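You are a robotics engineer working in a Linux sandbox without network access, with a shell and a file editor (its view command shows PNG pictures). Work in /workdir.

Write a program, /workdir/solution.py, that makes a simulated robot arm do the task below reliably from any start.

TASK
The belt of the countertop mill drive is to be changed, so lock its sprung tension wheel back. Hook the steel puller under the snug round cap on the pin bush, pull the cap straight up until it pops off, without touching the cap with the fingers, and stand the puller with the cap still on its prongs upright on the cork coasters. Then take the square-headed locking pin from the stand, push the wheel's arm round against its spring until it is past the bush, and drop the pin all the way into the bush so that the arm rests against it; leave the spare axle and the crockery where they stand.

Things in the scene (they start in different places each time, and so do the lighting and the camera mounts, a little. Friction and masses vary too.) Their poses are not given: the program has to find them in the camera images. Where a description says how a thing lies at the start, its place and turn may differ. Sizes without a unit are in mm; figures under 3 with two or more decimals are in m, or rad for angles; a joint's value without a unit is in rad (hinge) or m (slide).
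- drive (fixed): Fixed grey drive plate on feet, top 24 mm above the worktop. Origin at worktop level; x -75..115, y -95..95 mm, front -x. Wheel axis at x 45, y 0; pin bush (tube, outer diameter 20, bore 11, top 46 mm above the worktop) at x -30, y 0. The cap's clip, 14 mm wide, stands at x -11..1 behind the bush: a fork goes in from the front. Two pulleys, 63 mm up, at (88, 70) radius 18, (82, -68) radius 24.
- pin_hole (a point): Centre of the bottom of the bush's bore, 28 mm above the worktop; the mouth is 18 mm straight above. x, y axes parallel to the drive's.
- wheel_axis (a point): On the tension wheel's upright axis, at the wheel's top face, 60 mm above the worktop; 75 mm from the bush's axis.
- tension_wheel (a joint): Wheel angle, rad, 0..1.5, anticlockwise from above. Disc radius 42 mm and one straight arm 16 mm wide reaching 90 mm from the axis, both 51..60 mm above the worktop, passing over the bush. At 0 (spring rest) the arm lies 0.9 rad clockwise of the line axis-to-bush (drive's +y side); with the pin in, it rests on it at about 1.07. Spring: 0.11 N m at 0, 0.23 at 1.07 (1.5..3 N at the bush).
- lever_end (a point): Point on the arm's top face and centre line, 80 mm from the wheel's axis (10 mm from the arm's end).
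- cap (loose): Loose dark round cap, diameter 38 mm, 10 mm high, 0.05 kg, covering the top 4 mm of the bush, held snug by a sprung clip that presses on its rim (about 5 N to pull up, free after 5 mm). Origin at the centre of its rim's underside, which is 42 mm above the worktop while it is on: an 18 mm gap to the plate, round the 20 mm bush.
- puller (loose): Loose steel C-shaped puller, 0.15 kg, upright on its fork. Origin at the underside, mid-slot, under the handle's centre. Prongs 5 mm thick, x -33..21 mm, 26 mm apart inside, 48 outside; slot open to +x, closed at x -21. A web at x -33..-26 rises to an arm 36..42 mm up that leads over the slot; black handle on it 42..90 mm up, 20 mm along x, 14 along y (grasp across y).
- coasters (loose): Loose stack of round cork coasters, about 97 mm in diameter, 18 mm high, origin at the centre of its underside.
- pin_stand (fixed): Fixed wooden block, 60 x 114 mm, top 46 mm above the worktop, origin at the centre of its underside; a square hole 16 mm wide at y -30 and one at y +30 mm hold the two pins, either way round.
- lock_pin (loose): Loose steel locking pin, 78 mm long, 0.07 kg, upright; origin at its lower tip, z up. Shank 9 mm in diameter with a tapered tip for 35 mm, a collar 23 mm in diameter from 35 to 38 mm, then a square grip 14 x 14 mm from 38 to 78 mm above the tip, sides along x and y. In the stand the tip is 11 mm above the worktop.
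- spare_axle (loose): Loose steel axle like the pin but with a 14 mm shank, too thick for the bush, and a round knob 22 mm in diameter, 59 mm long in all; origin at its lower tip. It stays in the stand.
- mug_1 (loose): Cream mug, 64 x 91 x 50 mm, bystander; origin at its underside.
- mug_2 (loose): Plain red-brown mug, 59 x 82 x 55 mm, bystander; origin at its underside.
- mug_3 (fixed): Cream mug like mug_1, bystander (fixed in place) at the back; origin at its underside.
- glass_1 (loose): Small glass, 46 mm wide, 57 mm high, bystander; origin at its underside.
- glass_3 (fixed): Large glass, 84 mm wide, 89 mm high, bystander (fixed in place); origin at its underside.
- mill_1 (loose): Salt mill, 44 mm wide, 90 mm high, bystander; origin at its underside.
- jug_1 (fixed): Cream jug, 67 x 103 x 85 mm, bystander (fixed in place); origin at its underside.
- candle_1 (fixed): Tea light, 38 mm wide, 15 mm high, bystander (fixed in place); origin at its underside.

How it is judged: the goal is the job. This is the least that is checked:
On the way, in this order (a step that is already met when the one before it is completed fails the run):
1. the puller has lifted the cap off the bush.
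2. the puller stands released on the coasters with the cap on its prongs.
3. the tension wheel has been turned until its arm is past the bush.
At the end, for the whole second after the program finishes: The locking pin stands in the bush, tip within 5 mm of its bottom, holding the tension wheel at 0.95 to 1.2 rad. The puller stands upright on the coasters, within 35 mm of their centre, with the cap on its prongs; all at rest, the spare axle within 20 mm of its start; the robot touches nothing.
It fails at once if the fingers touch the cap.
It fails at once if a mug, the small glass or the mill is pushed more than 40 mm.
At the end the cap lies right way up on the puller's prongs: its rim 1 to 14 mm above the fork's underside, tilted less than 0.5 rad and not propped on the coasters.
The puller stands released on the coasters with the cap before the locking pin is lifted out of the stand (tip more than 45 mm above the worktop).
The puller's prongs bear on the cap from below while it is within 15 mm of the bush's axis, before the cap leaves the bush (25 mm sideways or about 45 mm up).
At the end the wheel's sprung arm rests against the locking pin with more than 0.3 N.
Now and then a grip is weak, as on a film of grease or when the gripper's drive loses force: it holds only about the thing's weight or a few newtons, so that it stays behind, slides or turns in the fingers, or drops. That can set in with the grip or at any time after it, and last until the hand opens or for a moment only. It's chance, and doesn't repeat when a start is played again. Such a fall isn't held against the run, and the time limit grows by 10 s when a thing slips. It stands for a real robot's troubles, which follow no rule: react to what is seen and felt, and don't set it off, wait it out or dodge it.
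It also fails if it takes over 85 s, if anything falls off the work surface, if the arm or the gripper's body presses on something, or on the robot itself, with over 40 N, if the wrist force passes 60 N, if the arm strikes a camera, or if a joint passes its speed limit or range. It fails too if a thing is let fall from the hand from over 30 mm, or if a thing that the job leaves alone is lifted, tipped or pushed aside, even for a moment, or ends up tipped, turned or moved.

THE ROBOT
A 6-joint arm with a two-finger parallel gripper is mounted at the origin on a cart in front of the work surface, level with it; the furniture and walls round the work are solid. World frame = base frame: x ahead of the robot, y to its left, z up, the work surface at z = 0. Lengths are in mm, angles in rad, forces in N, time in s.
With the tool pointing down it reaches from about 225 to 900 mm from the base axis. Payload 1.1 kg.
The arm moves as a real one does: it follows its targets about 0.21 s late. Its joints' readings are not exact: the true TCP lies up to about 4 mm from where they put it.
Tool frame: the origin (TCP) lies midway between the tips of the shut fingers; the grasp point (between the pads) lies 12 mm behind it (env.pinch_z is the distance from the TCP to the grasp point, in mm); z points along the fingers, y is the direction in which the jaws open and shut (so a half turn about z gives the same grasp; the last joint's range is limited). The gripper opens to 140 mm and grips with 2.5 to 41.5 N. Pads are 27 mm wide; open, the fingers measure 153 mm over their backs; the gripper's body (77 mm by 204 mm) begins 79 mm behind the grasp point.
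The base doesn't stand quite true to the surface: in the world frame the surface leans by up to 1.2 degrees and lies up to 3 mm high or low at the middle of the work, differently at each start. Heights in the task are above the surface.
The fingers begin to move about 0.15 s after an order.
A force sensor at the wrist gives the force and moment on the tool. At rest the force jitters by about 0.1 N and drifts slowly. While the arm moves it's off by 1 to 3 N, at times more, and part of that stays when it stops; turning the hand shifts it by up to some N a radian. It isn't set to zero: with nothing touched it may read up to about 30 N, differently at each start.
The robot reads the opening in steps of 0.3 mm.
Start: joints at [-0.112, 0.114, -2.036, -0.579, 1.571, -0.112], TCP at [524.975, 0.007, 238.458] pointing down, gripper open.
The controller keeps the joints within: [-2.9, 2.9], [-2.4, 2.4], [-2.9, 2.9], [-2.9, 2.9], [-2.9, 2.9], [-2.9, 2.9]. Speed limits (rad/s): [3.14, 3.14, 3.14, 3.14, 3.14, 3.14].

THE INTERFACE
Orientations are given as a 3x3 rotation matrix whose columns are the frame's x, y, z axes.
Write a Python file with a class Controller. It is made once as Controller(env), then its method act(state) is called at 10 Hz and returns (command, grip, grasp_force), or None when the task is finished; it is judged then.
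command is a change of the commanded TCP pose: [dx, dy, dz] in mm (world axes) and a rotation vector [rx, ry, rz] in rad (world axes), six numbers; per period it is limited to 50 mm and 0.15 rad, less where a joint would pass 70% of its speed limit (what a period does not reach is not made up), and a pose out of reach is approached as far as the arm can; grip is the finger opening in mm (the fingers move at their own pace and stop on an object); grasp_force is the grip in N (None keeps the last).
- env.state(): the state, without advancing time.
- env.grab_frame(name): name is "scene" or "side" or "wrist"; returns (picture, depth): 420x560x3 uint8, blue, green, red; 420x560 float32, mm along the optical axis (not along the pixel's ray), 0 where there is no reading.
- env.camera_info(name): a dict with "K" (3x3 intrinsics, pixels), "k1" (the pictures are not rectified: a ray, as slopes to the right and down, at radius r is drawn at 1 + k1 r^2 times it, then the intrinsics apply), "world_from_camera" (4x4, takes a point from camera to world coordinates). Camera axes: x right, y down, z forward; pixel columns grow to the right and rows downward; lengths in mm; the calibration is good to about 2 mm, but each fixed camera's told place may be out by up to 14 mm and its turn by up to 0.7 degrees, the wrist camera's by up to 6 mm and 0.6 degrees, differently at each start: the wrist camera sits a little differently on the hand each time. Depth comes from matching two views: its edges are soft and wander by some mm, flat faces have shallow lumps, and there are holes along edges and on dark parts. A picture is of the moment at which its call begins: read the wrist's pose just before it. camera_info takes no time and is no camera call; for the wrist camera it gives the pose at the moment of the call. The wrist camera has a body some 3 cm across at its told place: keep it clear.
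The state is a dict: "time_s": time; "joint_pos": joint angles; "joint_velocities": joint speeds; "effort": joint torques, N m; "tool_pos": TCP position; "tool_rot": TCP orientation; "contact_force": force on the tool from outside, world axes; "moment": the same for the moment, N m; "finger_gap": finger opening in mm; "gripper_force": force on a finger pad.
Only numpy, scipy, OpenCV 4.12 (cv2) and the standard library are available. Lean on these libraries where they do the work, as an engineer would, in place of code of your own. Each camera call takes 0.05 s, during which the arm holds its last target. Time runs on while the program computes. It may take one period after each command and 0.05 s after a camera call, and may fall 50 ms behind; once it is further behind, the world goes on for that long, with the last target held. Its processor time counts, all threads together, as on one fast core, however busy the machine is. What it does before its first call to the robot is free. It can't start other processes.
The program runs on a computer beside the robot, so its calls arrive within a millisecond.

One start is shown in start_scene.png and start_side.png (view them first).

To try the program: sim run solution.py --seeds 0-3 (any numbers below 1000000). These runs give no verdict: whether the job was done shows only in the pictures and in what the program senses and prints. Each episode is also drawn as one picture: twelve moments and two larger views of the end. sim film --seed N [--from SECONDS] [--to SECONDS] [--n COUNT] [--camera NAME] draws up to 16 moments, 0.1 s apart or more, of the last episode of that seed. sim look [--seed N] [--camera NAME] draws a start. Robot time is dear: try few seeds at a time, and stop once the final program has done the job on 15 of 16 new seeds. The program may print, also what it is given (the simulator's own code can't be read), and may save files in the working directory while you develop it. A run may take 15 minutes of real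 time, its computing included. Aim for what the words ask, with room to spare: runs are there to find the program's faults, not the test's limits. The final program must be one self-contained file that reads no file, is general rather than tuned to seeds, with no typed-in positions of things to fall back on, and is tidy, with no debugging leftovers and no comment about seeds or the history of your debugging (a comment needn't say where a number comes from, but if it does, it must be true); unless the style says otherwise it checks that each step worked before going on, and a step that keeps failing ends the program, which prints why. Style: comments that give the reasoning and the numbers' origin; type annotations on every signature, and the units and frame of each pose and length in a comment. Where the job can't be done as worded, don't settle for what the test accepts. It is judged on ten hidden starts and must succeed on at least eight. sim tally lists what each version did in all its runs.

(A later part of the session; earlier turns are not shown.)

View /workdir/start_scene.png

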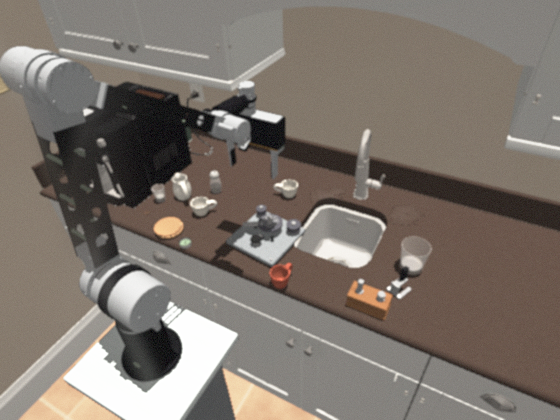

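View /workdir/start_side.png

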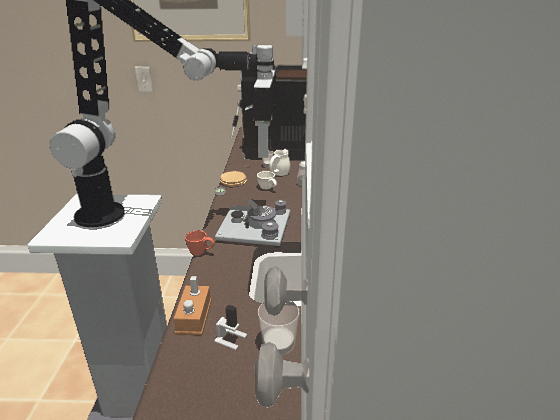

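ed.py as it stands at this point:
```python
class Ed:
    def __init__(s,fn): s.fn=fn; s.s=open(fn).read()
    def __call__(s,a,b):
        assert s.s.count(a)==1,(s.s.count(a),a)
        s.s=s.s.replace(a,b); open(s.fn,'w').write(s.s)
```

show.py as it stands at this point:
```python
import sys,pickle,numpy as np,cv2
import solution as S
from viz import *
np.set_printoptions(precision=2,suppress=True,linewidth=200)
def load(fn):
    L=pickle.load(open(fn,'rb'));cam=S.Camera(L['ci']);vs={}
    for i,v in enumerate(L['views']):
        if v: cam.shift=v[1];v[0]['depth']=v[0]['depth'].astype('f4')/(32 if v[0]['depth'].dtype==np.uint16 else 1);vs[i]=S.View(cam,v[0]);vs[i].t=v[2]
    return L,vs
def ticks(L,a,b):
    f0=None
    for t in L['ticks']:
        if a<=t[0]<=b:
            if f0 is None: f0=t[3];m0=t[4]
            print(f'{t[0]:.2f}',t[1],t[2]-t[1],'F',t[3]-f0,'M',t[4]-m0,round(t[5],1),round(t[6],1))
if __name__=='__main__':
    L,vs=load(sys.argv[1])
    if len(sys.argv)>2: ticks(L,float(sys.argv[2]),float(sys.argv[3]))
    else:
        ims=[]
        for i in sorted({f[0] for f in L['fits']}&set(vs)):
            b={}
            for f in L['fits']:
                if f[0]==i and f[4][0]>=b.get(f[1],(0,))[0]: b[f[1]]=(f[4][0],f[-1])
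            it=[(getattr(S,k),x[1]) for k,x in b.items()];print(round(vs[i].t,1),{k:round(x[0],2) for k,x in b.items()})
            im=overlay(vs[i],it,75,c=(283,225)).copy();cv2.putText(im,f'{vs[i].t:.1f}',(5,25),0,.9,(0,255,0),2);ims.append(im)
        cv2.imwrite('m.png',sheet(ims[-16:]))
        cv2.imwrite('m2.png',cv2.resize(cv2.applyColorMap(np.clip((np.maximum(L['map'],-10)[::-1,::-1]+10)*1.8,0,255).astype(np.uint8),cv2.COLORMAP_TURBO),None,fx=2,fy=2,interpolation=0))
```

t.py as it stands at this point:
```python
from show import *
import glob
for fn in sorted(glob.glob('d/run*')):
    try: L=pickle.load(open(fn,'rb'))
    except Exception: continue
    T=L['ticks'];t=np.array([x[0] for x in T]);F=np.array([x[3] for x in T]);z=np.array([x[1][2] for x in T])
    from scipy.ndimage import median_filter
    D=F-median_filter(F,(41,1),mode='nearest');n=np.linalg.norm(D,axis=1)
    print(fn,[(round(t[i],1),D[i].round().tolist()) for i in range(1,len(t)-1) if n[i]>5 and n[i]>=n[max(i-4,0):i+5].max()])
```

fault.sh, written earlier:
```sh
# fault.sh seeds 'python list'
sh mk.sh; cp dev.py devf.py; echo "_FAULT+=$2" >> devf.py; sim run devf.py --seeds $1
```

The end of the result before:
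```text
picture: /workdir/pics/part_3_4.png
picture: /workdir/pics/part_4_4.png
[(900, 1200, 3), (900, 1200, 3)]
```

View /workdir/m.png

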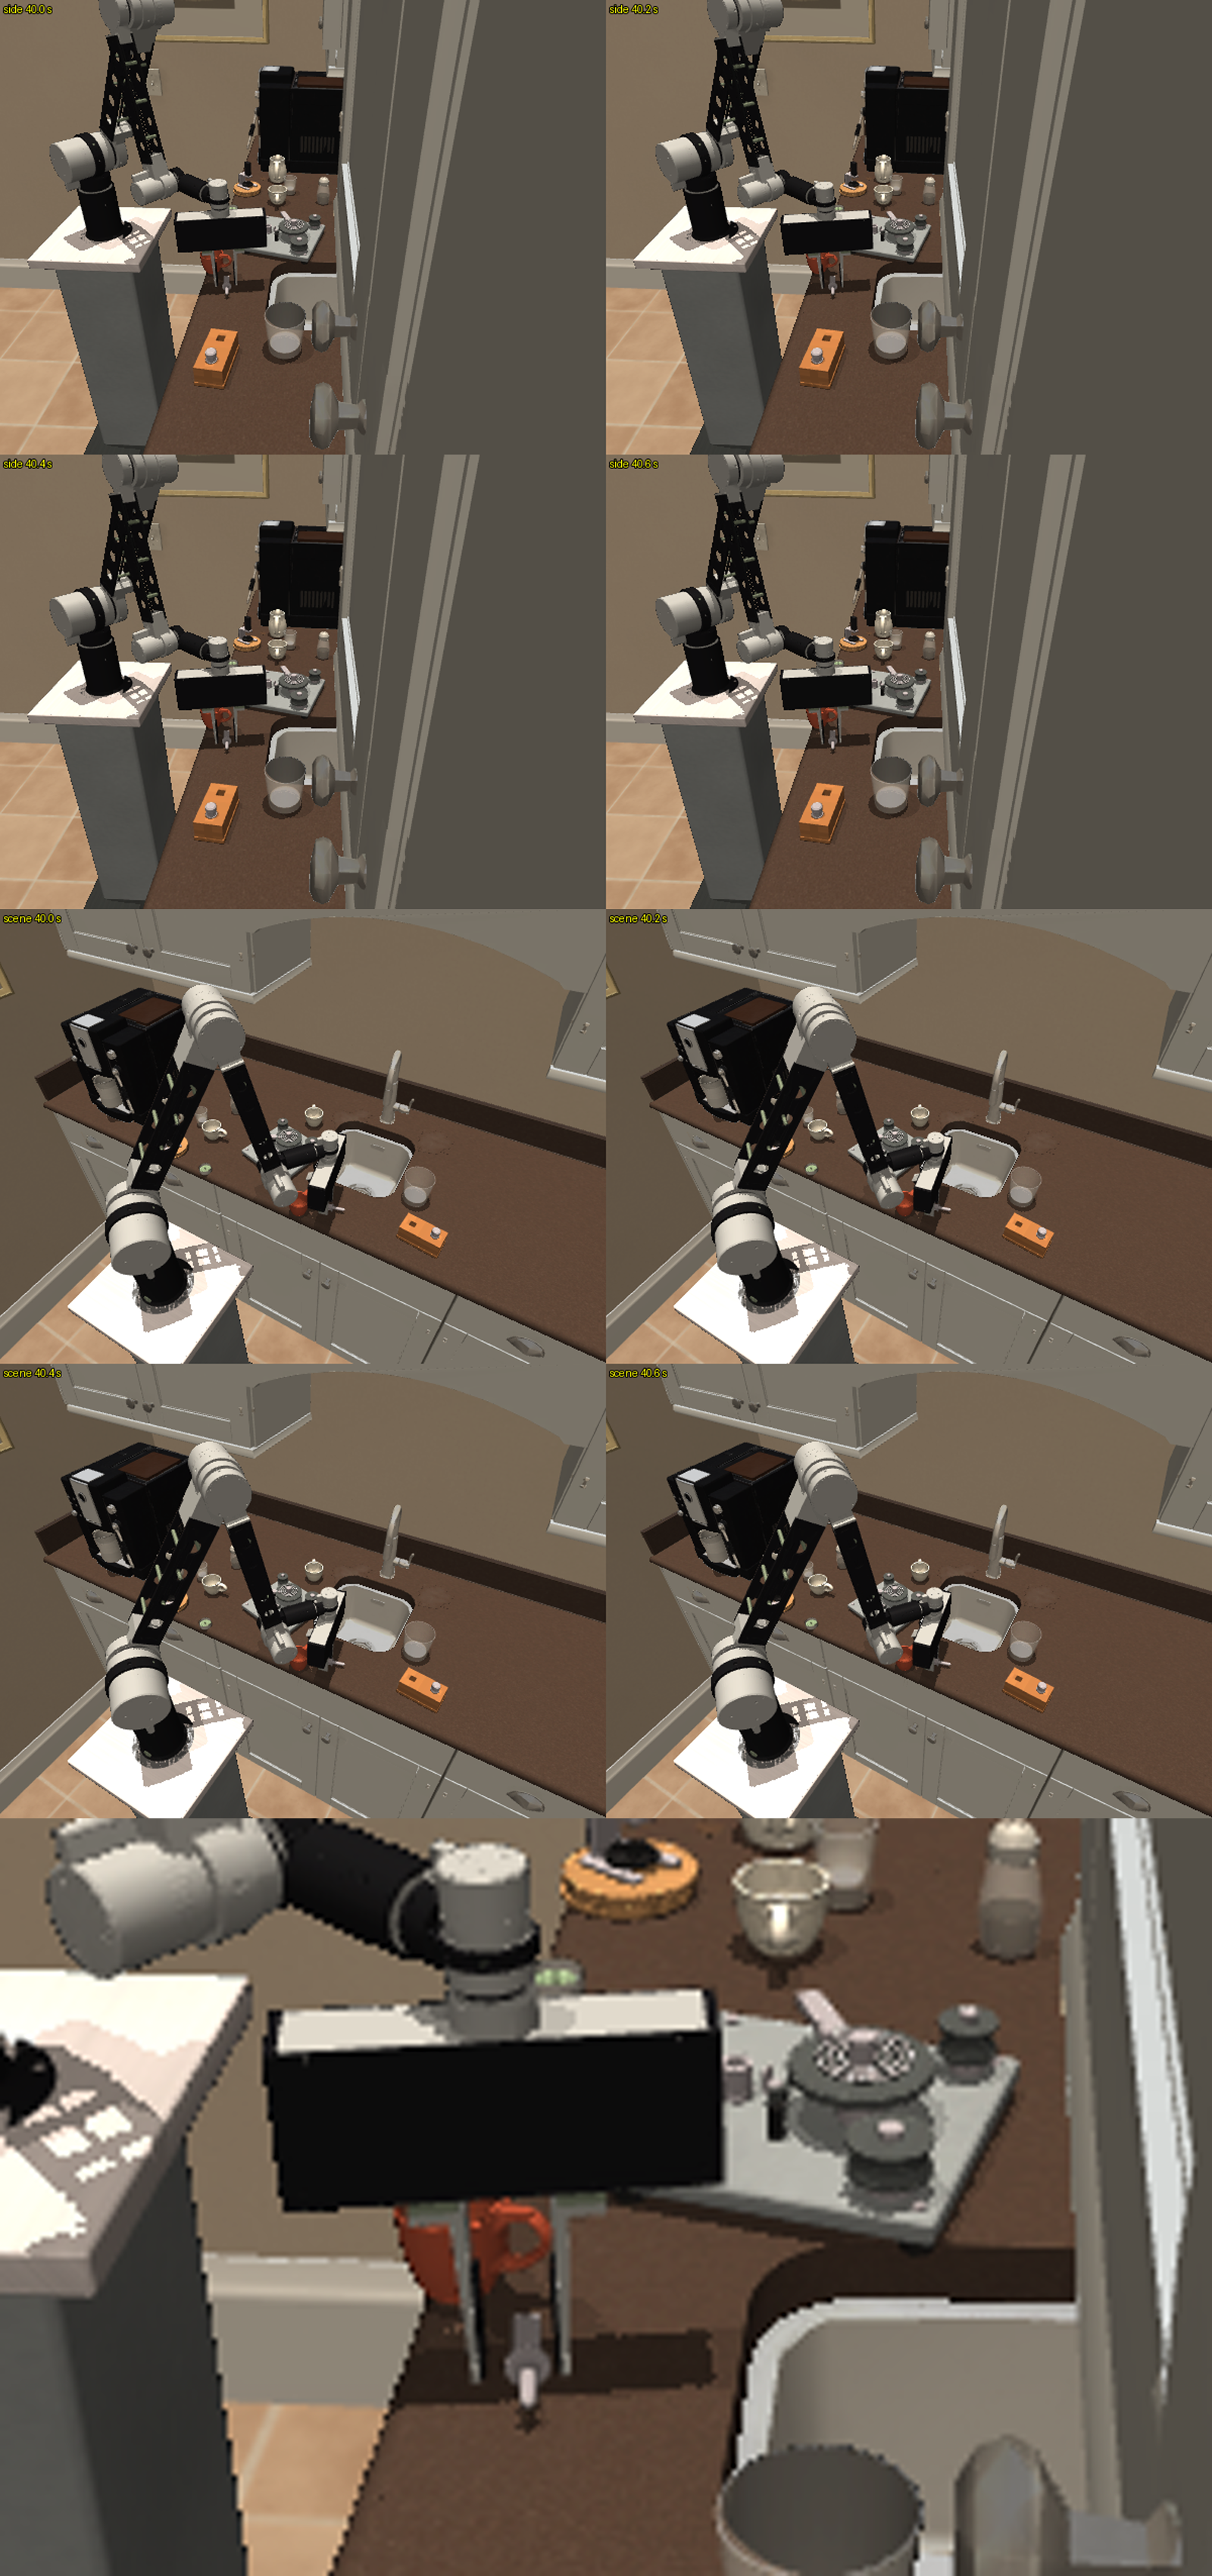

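```bash
cd /workdir; python3 - <<'E'
from ed import Ed
r=Ed('b_task.py');a=Ed('a_perc.py')
a("""    Below the z `skirt` it may be sunk in something else, so the depth there is not fitted.""","""    While it stands it may be sunk in a hole up to the z `skirt`, so the depth there is not fitted.""")
a("""        points = points[(self.heights(points) > floor) & (apply(inv(guess), points)[:, 2] > shape.skirt)]
""","""        points = points[self.heights(points) > floor]
        if tilt_of(guess) < 0.5:
            points = points[apply(inv(guess), points)[:, 2] > shape.skirt]
""")
r("""    stretch = np.hypot(joint @ outward, joint[2] - SHOULDER_Z)  # the two long links make 817
    lean = tilt_of(tool @ DOWN)
    return bool(abs(last_joint) < 2.78 - 0.4 * lean and lean < 1.05 and joint[2] > 150
                and joint @ outward > 130 and stretch < 780)
""","""    lean = tilt_of(tool @ DOWN)
    # A leaning hand must not take the forearm out under the wall cabinets, which the map lacks.
    reach = 740 if lean < 0.4 else 550
    return bool(abs(last_joint) < 2.82 - 0.4 * lean and lean < 1.05 and joint[2] > 150
                and 130 < joint @ outward < reach)
""")
r("SHOULDER_Z, ARM_OFFSET, WRIST_LINK, TOOL_LENGTH = 245.5, 58.7","ARM_OFFSET, WRIST_LINK, TOOL_LENGTH = 58.7")
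r('''    def travel(self, goal: Array) -> Steps:
        """Take the tool to a pose (world) over the top of everything."""
        robot = self.robot
        ends = [np.r_[p[:2, 3], max(p[2, 3], self.map.standing(p[:2, 3], 0, TRAVEL_HEIGHT)[2, 3])]
''','''    def travel(self, goal: Array, height: float = TRAVEL_HEIGHT, speed: float = FAST) -> Steps:
        """Take the tool to a pose (world) over the top of everything, at least `height` mm up."""
        robot = self.robot
        ends = [np.r_[p[:2, 3], max(p[2, 3], self.map.standing(p[:2, 3], 0, height)[2, 3])]
''')
r("""            yield from robot.glide([*self.turning(np.linspace(*ends, 30), goal), goal], FAST, 0.4)""",
"""            rise = lifted(robot.target, ends[0][2] - robot.target[2, 3])
            yield from robot.glide([rise, *self.turning(np.linspace(*ends, 30), goal), goal], speed, 0.4)""")
r("""            high = self.map.standing(robot.target[:2, 3], 0, TRAVEL_HEIGHT + 50)[:3, 3]
            yield from robot.glide([frame(*high) @ turn(rotvec_of(pose)) for pose in (robot.target, tool)], CARRY)
""","""            yield from self.travel(tool, TRAVEL_HEIGHT + 45, CARRY)
            return
""")
r("""            yield from robot.settle()
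        yield from robot.glide([lifted(tool, 55), lifted(tool, 8)], NEAR, force_limit=12)
        yield from robot.glide([tool], 40, 0.1, force_limit=12)
        yield from robot.settle()
""","""            yield from robot.settle()
        if thing.upright:
            yield from robot.glide([lifted(tool, 55), lifted(tool, 8)], NEAR, force_limit=12)
            yield from robot.glide([tool], 40, 0.1, force_limit=12)
        else:
            yield from self.reach_down(thing, tool)
        yield from robot.settle()
""")
r('''    def hold_doubt(''','''    def reach_down(self, thing: Thing, tool: Array) -> Steps:
        """Go down to a grasp (world) that has the fingertips just over the floor."""
        robot = self.robot
        # Turning the hand changes the joints' error by some mm, so measure again from close by.
        yield from robot.glide([lifted(tool, 30)], NEAR, force_limit=12)
        pose = (yield from robot.look()).locate(thing.shape, [thing.pose], (4, 4, 4, 0.03, 0.03, 0.03))
        if pose is not None:
            middle = (0, 0, thing.side_z)
            tool = frame(*apply(pose, np.array(middle)) - apply(thing.pose, np.array(middle))) @ tool
            thing.pose = pose
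        yield from robot.glide([lifted(tool, 25), lifted(tool, 6)], 40, force_limit=12)
        yield from robot.settle()
        try:
            yield from robot.glide([tool], 7, 0.1, force_limit=3)
        except Setback:  # the floor: stay just off it
            yield from robot.step(lifted(robot.tool, 1))

    def hold_doubt(''')
r('''        change = inv(self.sound_hold) @ held
        return bool(np.linalg.norm(change[:3, 3]) > 3.5 or np.linalg.norm(rotvec_of(change)) > 0.08)
''','''        change = held @ inv(self.sound_hold)  # tool frame, so its shift is that at the fingertips
        scatter = 1.0 if tilt_of(held @ DOWN) < 0.5 else 1.7  # a thing gripped askew is less well seen
        return bool(np.linalg.norm(change[:3, 3]) > 3 * scatter
                    or np.linalg.norm(rotvec_of(change)) > 0.07 * scatter)
''')
r("(11 if aim[2] > 2 else 6)","(11 if aim[2] > 2.5 else 5)")
r("hand.lower(seat, 8,","hand.lower(seat, 5,")
h=Ed('hook.py')
h("    if c is None:\n        _LOG['ci']","    if c is None or (_DUMP and st['time_s']>_DUMP[0] and not self.robot.watch and _DUMP.pop(0)):\n        _LOG['ci']")
h("_LOG['views']=[v if i in used else None for i,v in enumerate(_LOG['views'])]","_O=dict(_LOG,views=[v if i in used else None for i,v in enumerate(_LOG['views'])])")
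h("_pk.dump(_LOG,","_pk.dump(_O,")
h(";_FAULT=[]",";_FAULT=[];_DUMP=[]")
E
sh fault.sh 2,4 "[('pin','np.linalg.norm(p[:2]-s.pin_seat[:2,3])>110',22,3)]"
```

```text
seed 2: ran (46.91 s, 1.26 s of it while the program computed)
  peaks (forces smoothed over 0.04 s; joint_speed as a share of its limit): {'wrist_N': 6.8, 'joint_speed': 0.43}
  printed:
      4.0 s  drive at [476. -28.], yaw -0.28 (misfit 0.35)
      4.0 s  puller at [ 408. -344.], yaw -2.48 (misfit 0.23)
      4.0 s  coaster stack at [ 426. -471.], yaw -2.48 (misfit 0.16)
      4.0 s  pin stand at [449. 183.], yaw 0.00 (misfit 0.24)
     19.0 s  the cap is off
     27.4 s  the puller stands with the cap 5 mm from the coasters' centre
     35.0 FAULT 22 at [506.  55.  66.]
     35.3 s  setback: the grip on the pin has weakened
     45.4 s  laying the pin where the hand can lean over it
     45.4 s  giving up: there is no free place to put the pin down
    d/run_31385.pkl
seed 4: ran (72.03 s, 1.72 s of it while the program computed)
  peaks (forces smoothed over 0.04 s; joint_speed as a share of its limit): {'wrist_N': 13.05, 'joint_speed': 0.42}
  printed:
      4.0 s  drive at [509. -12.], yaw -0.28 (misfit 0.36)
      4.0 s  puller at [ 385. -398.], yaw 0.00 (misfit 0.32)
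      4.0 s  coaster stack at [372. 306.], yaw 2.60 (misfit 0.19)
      4.0 s  pin stand at [ 427. -503.], yaw 3.10 (misfit 0.25)
     17.5 s  the cap is off
     24.8 s  the puller stands with the cap 5 mm from the coasters' centre
     32.3 FAULT 22 at [ 434. -356.   19.]
     32.6 s  setback: the grip on the pin has weakened
     42.8 s  laying the pin where the hand can lean over it
     70.6 s  the pin's tip is -0.5 mm over the bore's bottom, the wheel at 1.03 rad
     70.6 s  done
    d/run_28159.pkl
seed 2 drawn, picture: /workdir/pics/film_22_2.png
seed 4 drawn, picture: /workdir/pics/film_22_4.png
2 run
```

```bash
cd /workdir; python3 show.py d/run_31385.pkl >/dev/null; cp m2.png m3.png; python3 show.py d/run_28159.pkl; python3 - <<'E'
import pickle,numpy as np
np.set_printoptions(precision=1,suppress=True)
L=pickle.load(open('d/run_28159.pkl','rb'));l=0;f0=L['ticks'][0][3]
for t in L['ticks']:
    if t[0]>32 and t[0]-l>.7: l=t[0];print(round(l,1),t[1],t[3]-f0,round(t[5]),t[7])
E
```

View /workdir/m.png

View /workdir/m3.png

```text
0.0 {'DRIVE': np.float64(0.88)}
5.8 {'PULLER': np.float64(0.79)}
7.9 {'PULLER': np.float64(0.87)}
12.1 {'DRIVE': np.float64(0.93)}
13.3 {'DRIVE': np.float64(0.92), 'CAP': np.float64(0.96)}
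17.4 {'CAP': np.float64(0.67)}
21.0 {'COASTERS': np.float64(0.89)}
24.8 {'PULLER': np.float64(0.8), 'CAP': np.float64(0.87)}
27.8 {'PIN': np.float64(0.9)}
29.9 {'PIN': np.float64(0.96)}
32.4 {'PIN': np.float64(0.9)}
35.7 {'PIN': np.float64(0.0)}
36.9 {'PIN': np.float64(0.82)}
40.1 {'PIN': np.float64(0.85)}
42.8 {'PIN': np.float64(0.88)}
50.1 {'PIN': np.float64(0.79)}
53.3 {'PIN': np.float64(0.68)}
56.1 {'PIN': np.float64(0.87)}
60.8 {'DRIVE': np.float64(0.85)}
63.9 {'DRIVE': np.float64(0.84)}
70.6 {'PIN': np.float64(0.88), 'DRIVE': np.float64(0.87)}
32.1 [ 435.6 -379.5   70.6] [-0.2 -0.4 -1.4] 14 [-0.8  0.5 -2.  -1.   1.6 -0.5]
32.9 [ 433.  -299.5   61.2] [-0.2 -0.2  0. ] 17 [-0.7  0.5 -2.2 -1.1  1.6 -0.2]
33.6 [ 432.4 -306.4   60.2] [-0.   0.4 -0.2] 7 [-0.7  0.5 -2.2 -1.1  1.6 -0.2]
34.3 [ 432.2 -306.4   60.1] [ 0.2  0.1 -0.3] 54 [-0.7  0.5 -2.2 -1.1  1.6 -0.2]
35.1 [ 433.3 -314.   133.8] [ 0.   0.7 -0.3] 54 [-0.7  0.3 -2.1 -0.9  1.6 -0.2]
35.9 [ 434.9 -331.6  135.6] [-0.2  0.3 -0.2] 54 [-0.8  0.3 -2.1 -0.8  1.6 -0.3]
36.6 [ 435.8 -332.5  180.1] [-0.1  0.3  0.3] 100 [-0.8  0.3 -2.  -0.7  1.6 -0.3]
37.3 [ 435.6 -332.2  183.6] [-0.3  0.1 -0.5] 100 [-0.8  0.2 -2.  -0.7  1.6 -0.3]
38.0 [ 406.2 -277.8  145.9] [-0.2  0.9 -0.2] 40 [-0.7  0.2 -2.2 -0.9  1.6  0.3]
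38.7 [ 392.6 -254.7   79. ] [-0.   0.5 -0.2] 40 [-0.7  0.3 -2.4 -1.1  1.6  0.5]
39.5 [ 392.1 -254.1   54. ] [ 0.2 -0.2  0.2] 40 [-0.7  0.4 -2.4 -1.2  1.6  0.5]
40.2 [ 392.1 -254.1   32.2] [0.2 0.9 0. ] 40 [-0.7  0.5 -2.4 -1.3  1.6  0.5]
41.0 [ 392.5 -253.5   12.3] [ 0.2  0.7 -0.3] 40 [-0.7  0.6 -2.4 -1.4  1.6  0.5]
41.8 [ 392.6 -253.5    6.3] [-0.1  0.6  0.2] 40 [-0.7  0.6 -2.4 -1.4  1.6  0.5]
42.5 [ 392.2 -253.1    4.3] [0.4 0.8 0.1] 35 [-0.7  0.6 -2.4 -1.4  1.6  0.5]
43.2 [ 392.4 -253.3    8.7] [-0.3  0.4 -1.4] 14 [-0.7  0.6 -2.4 -1.4  1.6  0.5]
44.0 [ 395.3 -252.9   22.7] [ 0.6  0.7 -1. ] 14 [-0.7  0.5 -2.4 -1.3  1.6  0.7]
44.7 [ 404.7 -254.4   23.4] [ 0.3  0.9 -1.2] 14 [-0.7  0.5 -2.3 -1.3  1.6  1.3]
45.5 [ 407.6 -256.    19.1] [ 0.2  0.7 -0.6] 14 [-0.7  0.5 -2.3 -1.3  1.6  1.6]
46.3 [ 408.  -256.     8.3] [ 0.3  0.8 -0.6] 14 [-0.7  0.6 -2.3 -1.3  1.6  1.6]
47.0 [ 408.  -255.9    5.3] [ 0.7  0.7 -0.6] 14 [-0.7  0.6 -2.3 -1.3  1.6  1.6]
47.8 [ 407.7 -255.9    3.9] [ 0.8  0.5 -0.2] 36 [-0.7  0.6 -2.3 -1.3  1.6  1.6]
48.5 [ 407.3 -255.6   14.7] [ 1.4  0.6 -0.8] 54 [-0.7  0.6 -2.3 -1.3  1.6  1.6]
49.3 [ 404.8 -261.4  136.3] [-0.4  0.6 -0.5] 99 [-0.7  0.2 -2.3 -0.9  1.6  1.6]
50.0 [ 399.8 -269.   183.6] [0.7 0.6 0. ] 100 [-0.7  0.1 -2.2 -0.7  1.6  1.6]
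50.7 [ 399.5 -269.7  182.6] [ 0.7  0.  -0.3] 76 [-0.7  0.1 -2.2 -0.7  1.5  1.6]
51.4 [ 409.7 -255.8  126.3] [0.6 1.5 0.1] 40 [-0.4  0.4 -2.1 -0.6  0.9  2. ]
52.1 [ 412.2 -253.4   88.2] [ 0.9  0.7 -0.2] 40 [-0.3  0.5 -2.1 -0.7  0.8  2.1]
52.9 [ 411.6 -252.9   48.2] [ 0.7  1.4 -0.8] 40 [-0.3  0.6 -2.1 -0.8  0.8  2.1]
53.6 [ 411.5 -252.9   40. ] [1.  1.  0.1] 40 [-0.3  0.6 -2.1 -0.8  0.8  2.1]
54.3 [ 409.6 -253.5   19.6] [ 0.8  0.6 -0.5] 40 [-0.3  0.7 -2.1 -0.8  0.8  2.1]
55.1 [ 409.8 -253.6   16. ] [ 1.   0.8 -0.4] 40 [-0.3  0.7 -2.1 -0.8  0.8  2.1]
55.8 [ 409.9 -253.7   13. ] [-2.1  3.1  2.7] 35 [-0.3  0.7 -2.1 -0.9  0.8  2.1]
56.6 [ 410.6 -253.8   31.1] [ 1.  -0.2 -1.7] 14 [-0.3  0.6 -2.1 -0.8  0.8  2.1]
57.4 [ 410.6 -253.5  149.5] [ 0.3 -0.1 -1.7] 14 [-0.3  0.4 -2.1 -0.5  0.8  2.1]
58.1 [ 436.7 -193.4  178.2] [-0.   0.5 -1.3] 14 [-0.3  0.2 -2.2 -0.8  1.1  1.7]
58.9 [ 477.8 -101.4  177.6] [0.2 0.9 0.1] 14 [-0.3  0.1 -2.2 -0.7  1.6  1.3]
59.6 [519.  -12.  176.8] [1.6 1.2 0. ] 14 [-0.3  0.3 -1.9 -0.3  2.   0.8]
60.4 [543.1  43.3 141.4] [ 0.4  0.2 -1.1] 14 [-0.2  0.5 -1.7  0.   2.1  0.6]
61.2 [545.2  44.8 131.6] [ 0.5 -0.1 -0.3] 14 [-0.2  0.5 -1.7  0.   2.1  0.6]
61.9 [534.7  42.5 109.6] [ 0.8  0.5 -0.7] 14 [-0.2  0.5 -1.8 -0.1  2.1  0.6]
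62.7 [498.6  19.6 109.7] [2.3 2.7 0.1] 14 [-0.3  0.5 -1.9 -0.1  2.   0.5]
63.4 [479.4 -16.1 108.8] [ 0.9  3.  -0.5] 14 [-0.4  0.5 -1.9 -0.1  2.   0.5]
64.2 [480.5 -19.  109.8] [-0.4  3.2 -1.1] 14 [-0.4  0.5 -1.9 -0.1  2.   0.5]
65.0 [480.9 -12.7 110.2] [0.7 3.1 0. ] 14 [-0.4  0.5 -1.9 -0.1  2.   0.5]
65.7 [480.2 -11.7 102.9] [-0.5  4.2  1.5] 14 [-0.4  0.5 -1.9 -0.1  2.   0.5]
66.5 [479.5 -11.7  94.3] [-1.1  6.7  0.9] 14 [-0.4  0.5 -1.9 -0.2  2.   0.5]
67.2 [479.6 -11.7  88.5] [-1.5  7.9  4. ] 14 [-0.4  0.5 -1.9 -0.2  2.   0.5]
68.0 [480.7 -13.8  87.5] [0.2 0.4 0.3] 27 [-0.4  0.5 -1.9 -0.2  2.   0.5]
68.7 [479.5 -12.1  90.3] [-0.   0.7  0.5] 54 [-0.4  0.5 -1.9 -0.2  2.   0.5]
69.4 [481.4 -12.8 159.9] [ 0.8 -0.1  0.2] 54 [-0.4  0.3 -1.9 -0.1  2.   0.5]
70.2 [480.9  -7.9 145.5] [-0.2  0.3  0.1] 54 [-0.1  0.2 -2.2 -0.8  1.6  0.9]
```

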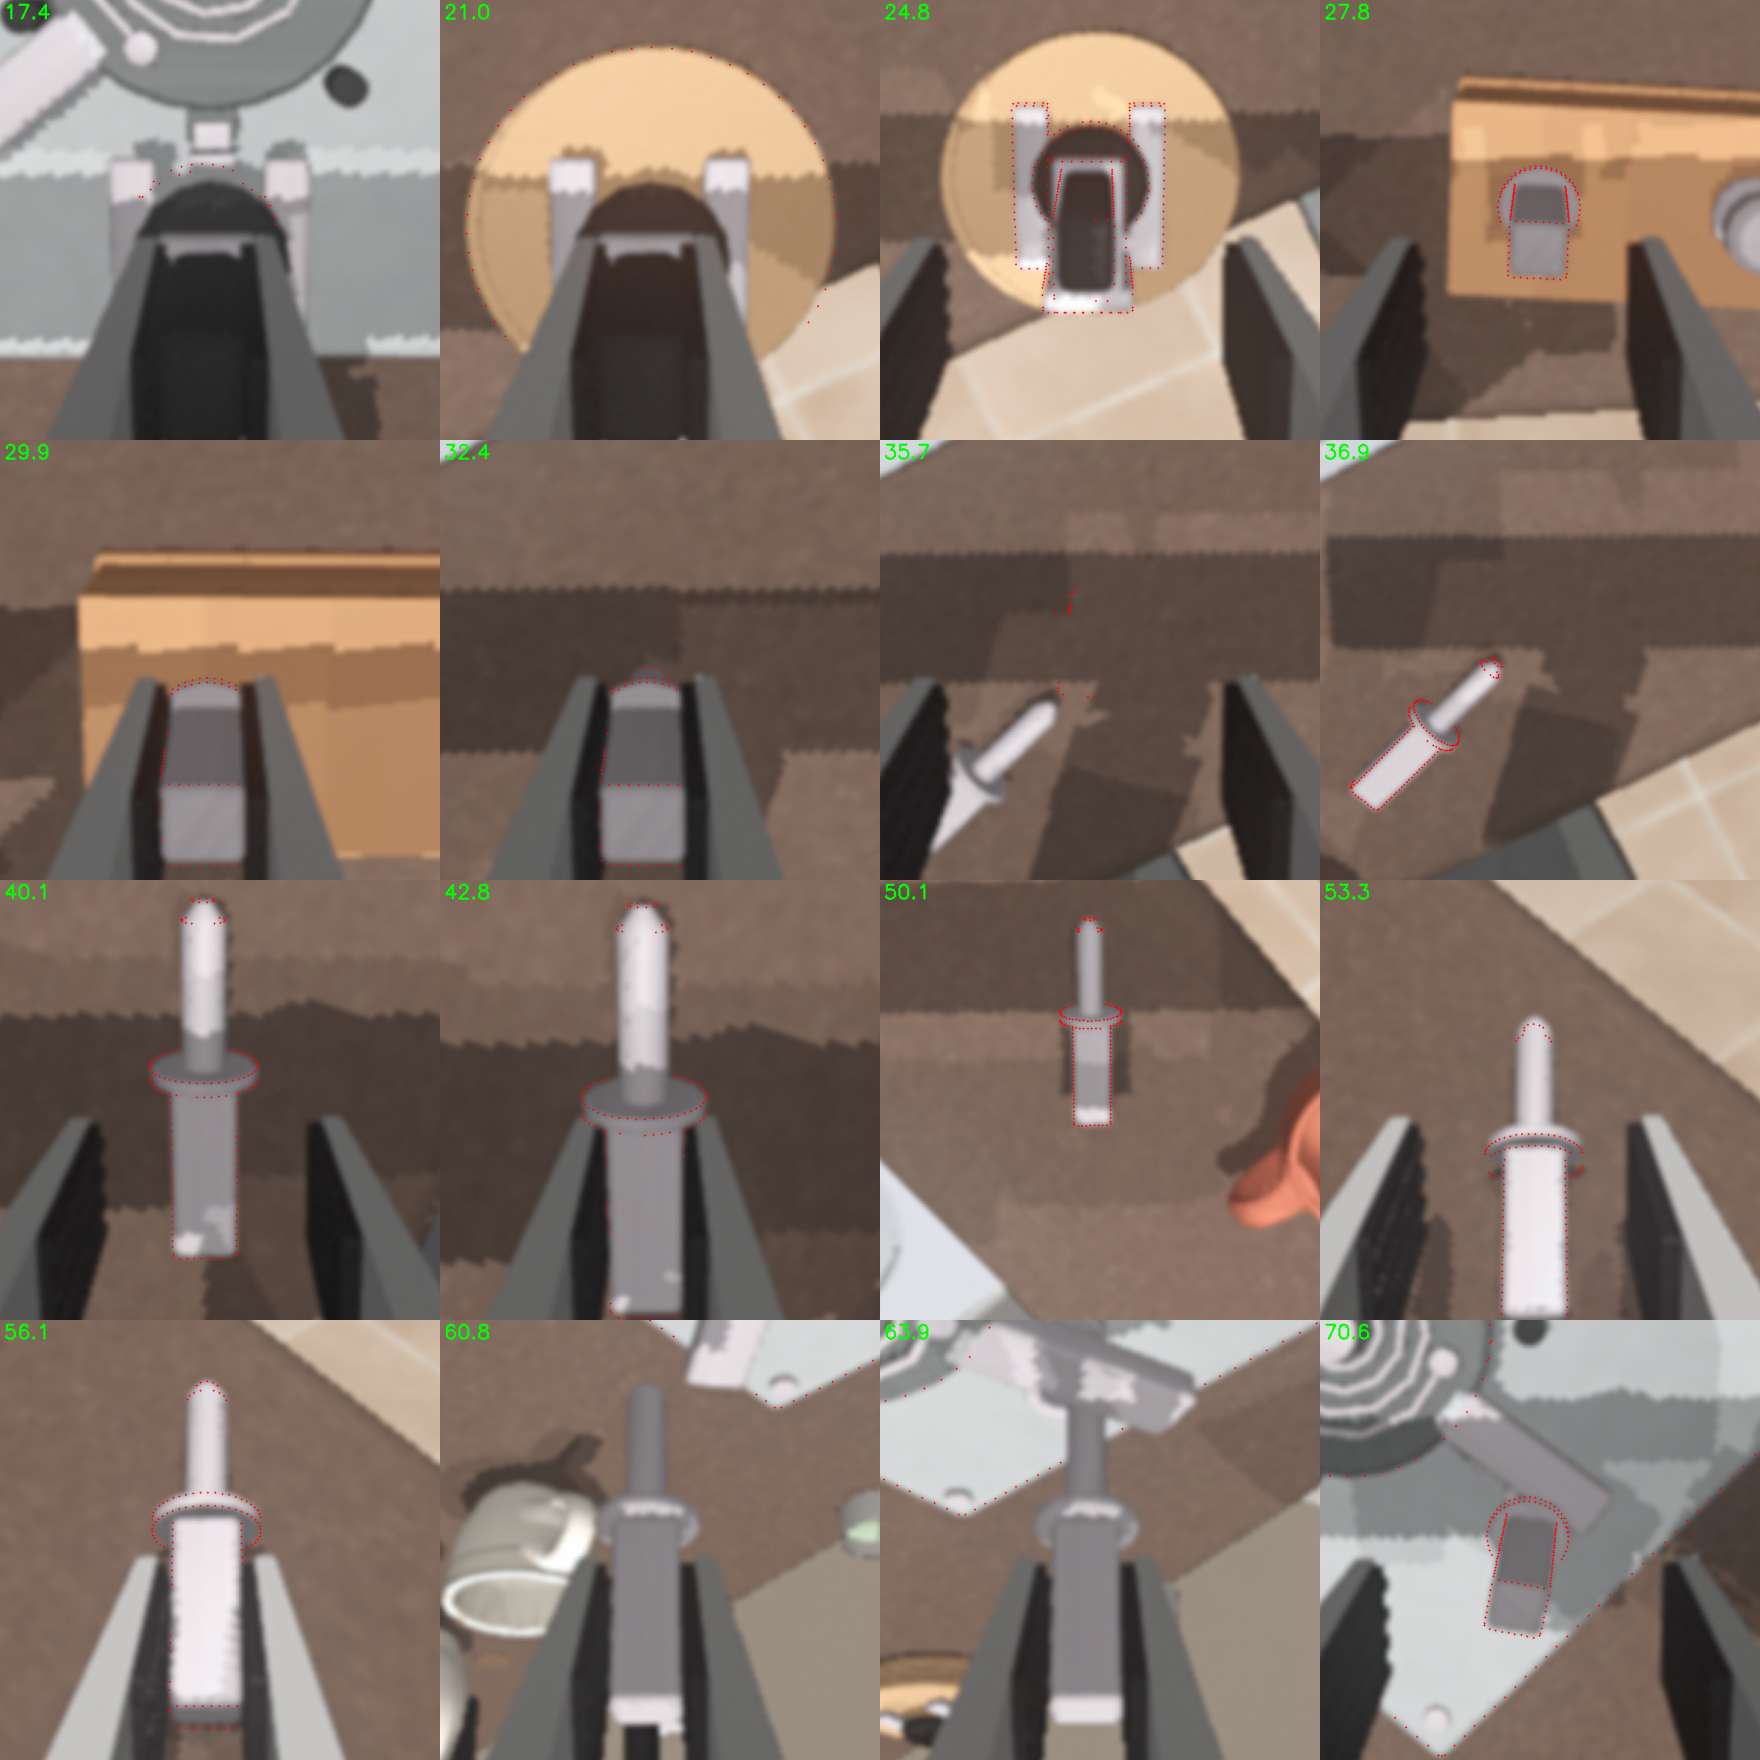

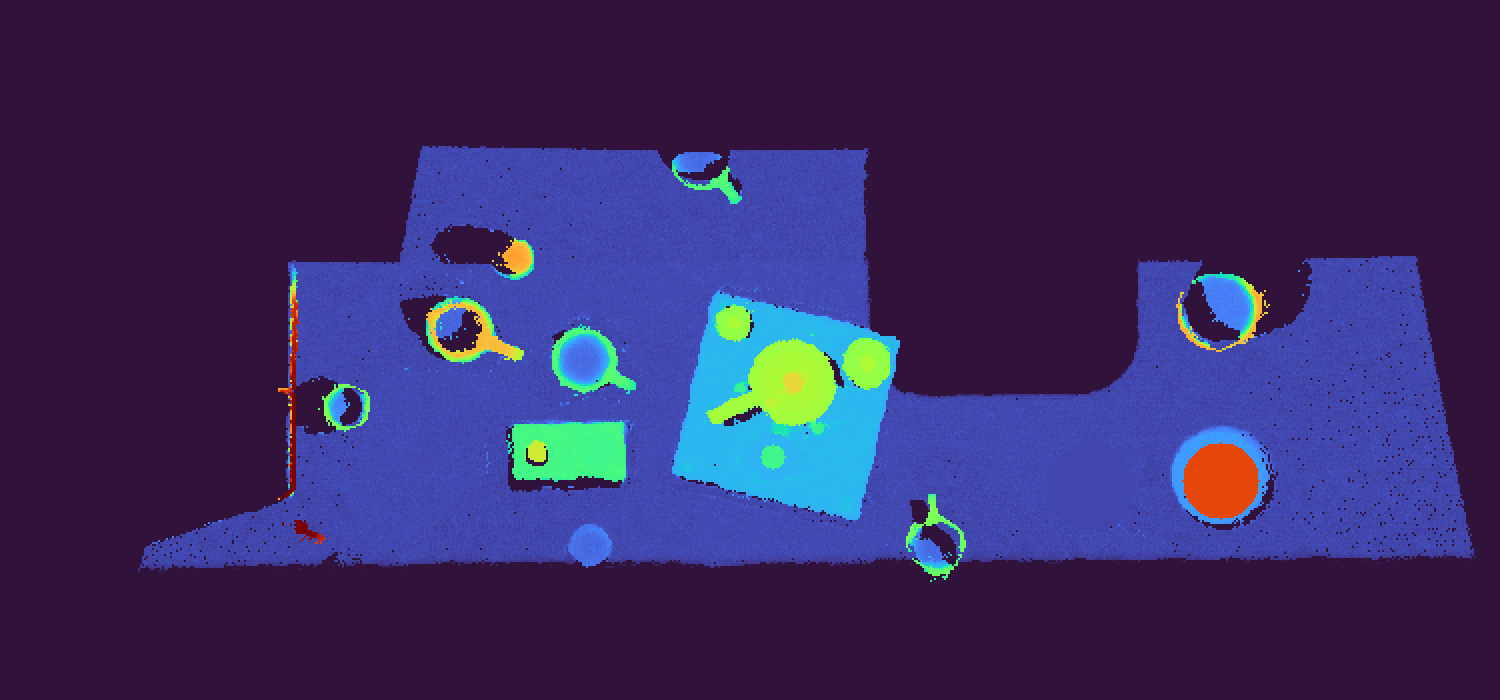

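```bash
cd /workdir; cat > t.py <<'E'
from show import *
import glob
for fn in sorted(glob.glob('d/run*')):
    L,vs=load(fn)
    W={f[4][1]:f for f in L['watch'] if f[1]=='PULLER'};ts=np.array(list(W))
    for i,v in vs.items():
        if 8<v.t<24 and v.gap<20:
            held=W[ts[np.abs(ts-v.t).argmin()]][4][2];p=v.tool@held
            print(fn,round(v.t,1),np.array([v.match(S.CAP,p@S.frame(x,0,5)) for x in range(-8,14,2)]))
    for f in L['fits']:
        if f[1]=='CAP': print(round(f[4][1],1),round(f[4][0],2),(S.inv(f[2])@f[-1])[:3,3])
E
python3 t.py
```

```text
d/run_28159.pkl 12.1 [0.04 0.03 0.   0.   0.   0.02 0.02 0.   0.   0.01 0.01]
d/run_28159.pkl 13.3 [0. 0. 0. 0. 0. 0. 0. 0. 0. 0. 0.]
d/run_28159.pkl 17.4 [0.6  0.74 0.83 0.62 0.72 0.63 0.51 0.46 0.36 0.34 0.29]
d/run_28159.pkl 21.0 [0.57 0.7  0.81 0.62 0.79 0.62 0.46 0.45 0.39 0.33 0.29]
13.3 0.96 [ 0.11 -0.09 -1.27]
13.3 0.96 [ 0.2  -0.13 -5.04]
17.4 0.66 [ 0.69 -1.   -1.03]
17.4 0.67 [-2.88  1.26 -1.27]
24.8 0.87 [ 0.47 -0.67 -1.59]
24.8 0.86 [-7.44 -0.68 -1.62]
d/run_31385.pkl 9.3 [0. 0. 0. 0. 0. 0. 0. 0. 0. 0. 0.]
d/run_31385.pkl 13.6 [0.   0.   0.   0.02 0.01 0.   0.   0.   0.01 0.   0.  ]
d/run_31385.pkl 14.9 [0.   0.04 0.02 0.02 0.   0.   0.02 0.01 0.   0.   0.02]
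d/run_31385.pkl 19.0 [0.73 0.79 0.85 0.61 0.44 0.48 0.45 0.38 0.31 0.36 0.34]
d/run_31385.pkl 23.4 [0.73 0.78 0.85 0.73 0.5  0.44 0.39 0.35 0.38 0.34 0.3 ]
14.9 0.96 [ 0.02 -0.16 -1.33]
14.9 0.0 [-0.12  0.1   4.21]
19.0 0.85 [-0.19 -0.26 -0.82]
19.0 0.83 [-8.05 -0.28 -0.85]
27.4 0.9 [ 0.73 -0.19 -2.15]
27.4 0.89 [-7.14 -0.19 -2.23]
```

```bash
cd /workdir; python3 - <<'E'
from ed import Ed
r=Ed('b_task.py');a=Ed('a_perc.py')
a("disc(0, 0, 18.2, 0, 9.5))","disc(0, 0, 18.2, 0, 8.5))")
r('''    def cap_on_prongs(self, view: View) -> bool:
        """Whether the view shows the cap lying on the puller's prongs."""
        guesses = [self.puller.pose @ frame(x, 0, PRONG_TOP) for x in (-3, 5)]
        cap = view.locate(CAP, guesses, ROUND)
        return cap is not None and abs((inv(self.puller.pose) @ cap)[2, 3] - PRONG_TOP) < 3
''','''    def cap_on_prongs(self, view: View) -> bool:
        """Whether the view shows the cap lying anywhere on the puller's prongs."""
        return any(view.match(CAP, self.puller.pose @ frame(x, y, PRONG_TOP)) > SURE
                   for x, y in product(range(-8, 13, 2), (-3, 0, 3)))

    def cap_on_bush(self, view: View) -> bool:
        """Whether the view shows the cap on the bush, home or resting on its top."""
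        return any(view.match(CAP, self.drive @ CAP_SEAT @ frame(x, 0, z)) > SURE
                   for x, z in product((-4, -2, 0, 2), (0, 2, 4)))
''')
r("if view.locate(CAP, [lifted(self.drive @ CAP_SEAT, rise) for rise in (0, 4)], ROUND) is None:","if not self.cap_on_bush(view):")
r("ROUND = (4, 4, 1.5, 0, 0, 0)\n","ROUND = (6, 6, 1.5, 0, 0, 0)\n")
r("yaw_of(spot))], (6, 6, 1.5, 0, 0, 0))","yaw_of(spot))], ROUND)")
r('''"""A few world x, y, nearest first and 40 mm apart''','''"""World x, y, nearest first and 40 mm apart''')
r("while len(places) and len(spots) < 8:","while len(places):")
E
rm d/run*; sh fault.sh 2 "[('pin','np.linalg.norm(p[:2]-s.pin_seat[:2,3])>110',22,3)]"; sh fault.sh 10 "[('puller','-35<d[0]<-20 and abs(d[1])<5 and d[2]>36','weak',999),('pin','s.swept and d[1]<45','weak',999)]"; sh fault.sh 11 "[('puller','s.cap_off and abs(d[1])>130','weak',999),('pin','not s.swept and np.hypot(d[0],d[1])<110','weak',999)]"; sh fault.sh 12 "[('puller','np.hypot(d[0],d[1])<200',24,3),('pin','s.swept and d[1]<30',22,3)]"
```

```text
seed 2: stopped at 85.00 s: out of time (85.0 s, 1.88 s of it while the program computed)
  peaks (forces smoothed over 0.04 s; joint_speed as a share of its limit): {'wrist_N': 12.28, 'joint_speed': 0.44}
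  printed:
      4.0 s  drive at [476. -28.], yaw -0.28 (misfit 0.35)
      4.0 s  puller at [ 408. -344.], yaw -2.48 (misfit 0.23)
      4.0 s  coaster stack at [ 426. -471.], yaw -2.48 (misfit 0.16)
      4.0 s  pin stand at [449. 183.], yaw 0.00 (misfit 0.24)
     19.0 s  the cap is off
     27.3 s  the puller stands with the cap 5 mm from the coasters' centre
     34.7 FAULT 22 at [507.  57.  65.]
     35.0 s  setback: the grip on the pin has weakened
     44.9 s  laying the pin where the hand can lean over it
     61.5 s  setback: the pin has moved in the fingers
     62.6 s  setback: the pin has moved in the fingers
     74.3 s  the pin's tip is -0.2 mm over the bore's bottom, the wheel at -0.05 rad
seed 2 drawn, picture: /workdir/pics/film_23_2.png
1 run
seed 10: ran (52.08 s, 1.33 s of it while the program computed)
  peaks (forces smoothed over 0.04 s; joint_speed as a share of its limit): {'wrist_N': 8.08, 'joint_speed': 0.43}
  printed:
      4.0 s  drive at [509. -28.], yaw -0.28 (misfit 0.37)
      4.0 s  puller at [ 447. -461.], yaw 1.40 (misfit 0.26)
      4.0 s  coaster stack at [445. 356.], yaw 1.50 (misfit 0.19)
      4.0 s  pin stand at [ 411. -365.], yaw 2.40 (misfit 0.24)
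     17.3 FAULT weak at [481. -29.  36.]
     17.4 s  setback: the grip on the puller has weakened
     27.3 s  the cap is off
     35.3 s  the puller stands with the cap 4 mm from the coasters' centre
     46.5 FAULT weak at [503.  10.  48.]
     46.6 s  setback: the grip on the pin has weakened
     50.5 s  giving up: there is no room for the hand at the pin
    d/run_30407.pkl
seed 10 drawn, picture: /workdir/pics/film_24_10.png
1 run
seed 11: ran (71.73 s, 1.43 s of it while the program computed)
  peaks (forces smoothed over 0.04 s; joint_speed as a share of its limit): {'wrist_N': 15.22, 'joint_speed': 0.46}
  printed:
      4.0 s  drive at [466. -20.], yaw -0.28 (misfit 0.35)
      4.0 s  puller at [ 559. -433.], yaw 1.80 (misfit 0.27)
      4.0 s  coaster stack at [375. 307.], yaw 2.50 (misfit 0.18)
      4.0 s  pin stand at [ 438. -393.], yaw -2.98 (misfit 0.23)
     19.6 s  the cap is off
     21.4 FAULT weak at [399. 145.  24.]
     21.6 s  setback: the grip on the puller has weakened
     38.4 s  the puller stands with the cap 5 mm from the coasters' centre
     46.4 FAULT weak at [ 423. -102.   36.]
     46.5 s  setback: the grip on the pin has weakened
     54.8 s  the pin's tip is -0.3 mm over the bore's bottom, the wheel at 0.00 rad
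     63.6 s  setback: the pin has moved in the fingers
     70.3 s  the pin's tip is -0.7 mm over the bore's bottom, the wheel at 1.01 rad
     70.3 s  done
    d/run_32480.pkl
seed 11 drawn, picture: /workdir/pics/film_25_11.png
1 run
seed 12: ran (59.08 s, 1.38 s of it while the program computed)
  peaks (forces smoothed over 0.04 s; joint_speed as a share of its limit): {'wrist_N': 7.99, 'joint_speed': 0.4}
  printed:
      4.0 s  drive at [493.  13.], yaw -0.18 (misfit 0.33)
      4.0 s  puller at [ 410. -330.], yaw 2.70 (misfit 0.24)
      4.0 s  coaster stack at [373. 309.], yaw 2.20 (misfit 0.20)
      4.0 s  pin stand at [ 455. -460.], yaw -0.28 (misfit 0.22)
     12.9 FAULT 24 at [ 437. -172.   61.]
     13.2 s  setback: the grip on the puller has weakened
     29.0 s  the cap is off
     36.3 s  the puller stands with the cap 4 mm from the coasters' centre
     49.5 FAULT 22 at [473.  45.  45.]
     49.8 s  setback: the grip on the pin has weakened
     57.6 s  the pin's tip is -0.9 mm over the bore's bottom, the wheel at 1.00 rad
     57.6 s  done
    d/run_30077.pkl
seed 12 drawn, picture: /workdir/pics/film_26_12.png
1 run
```

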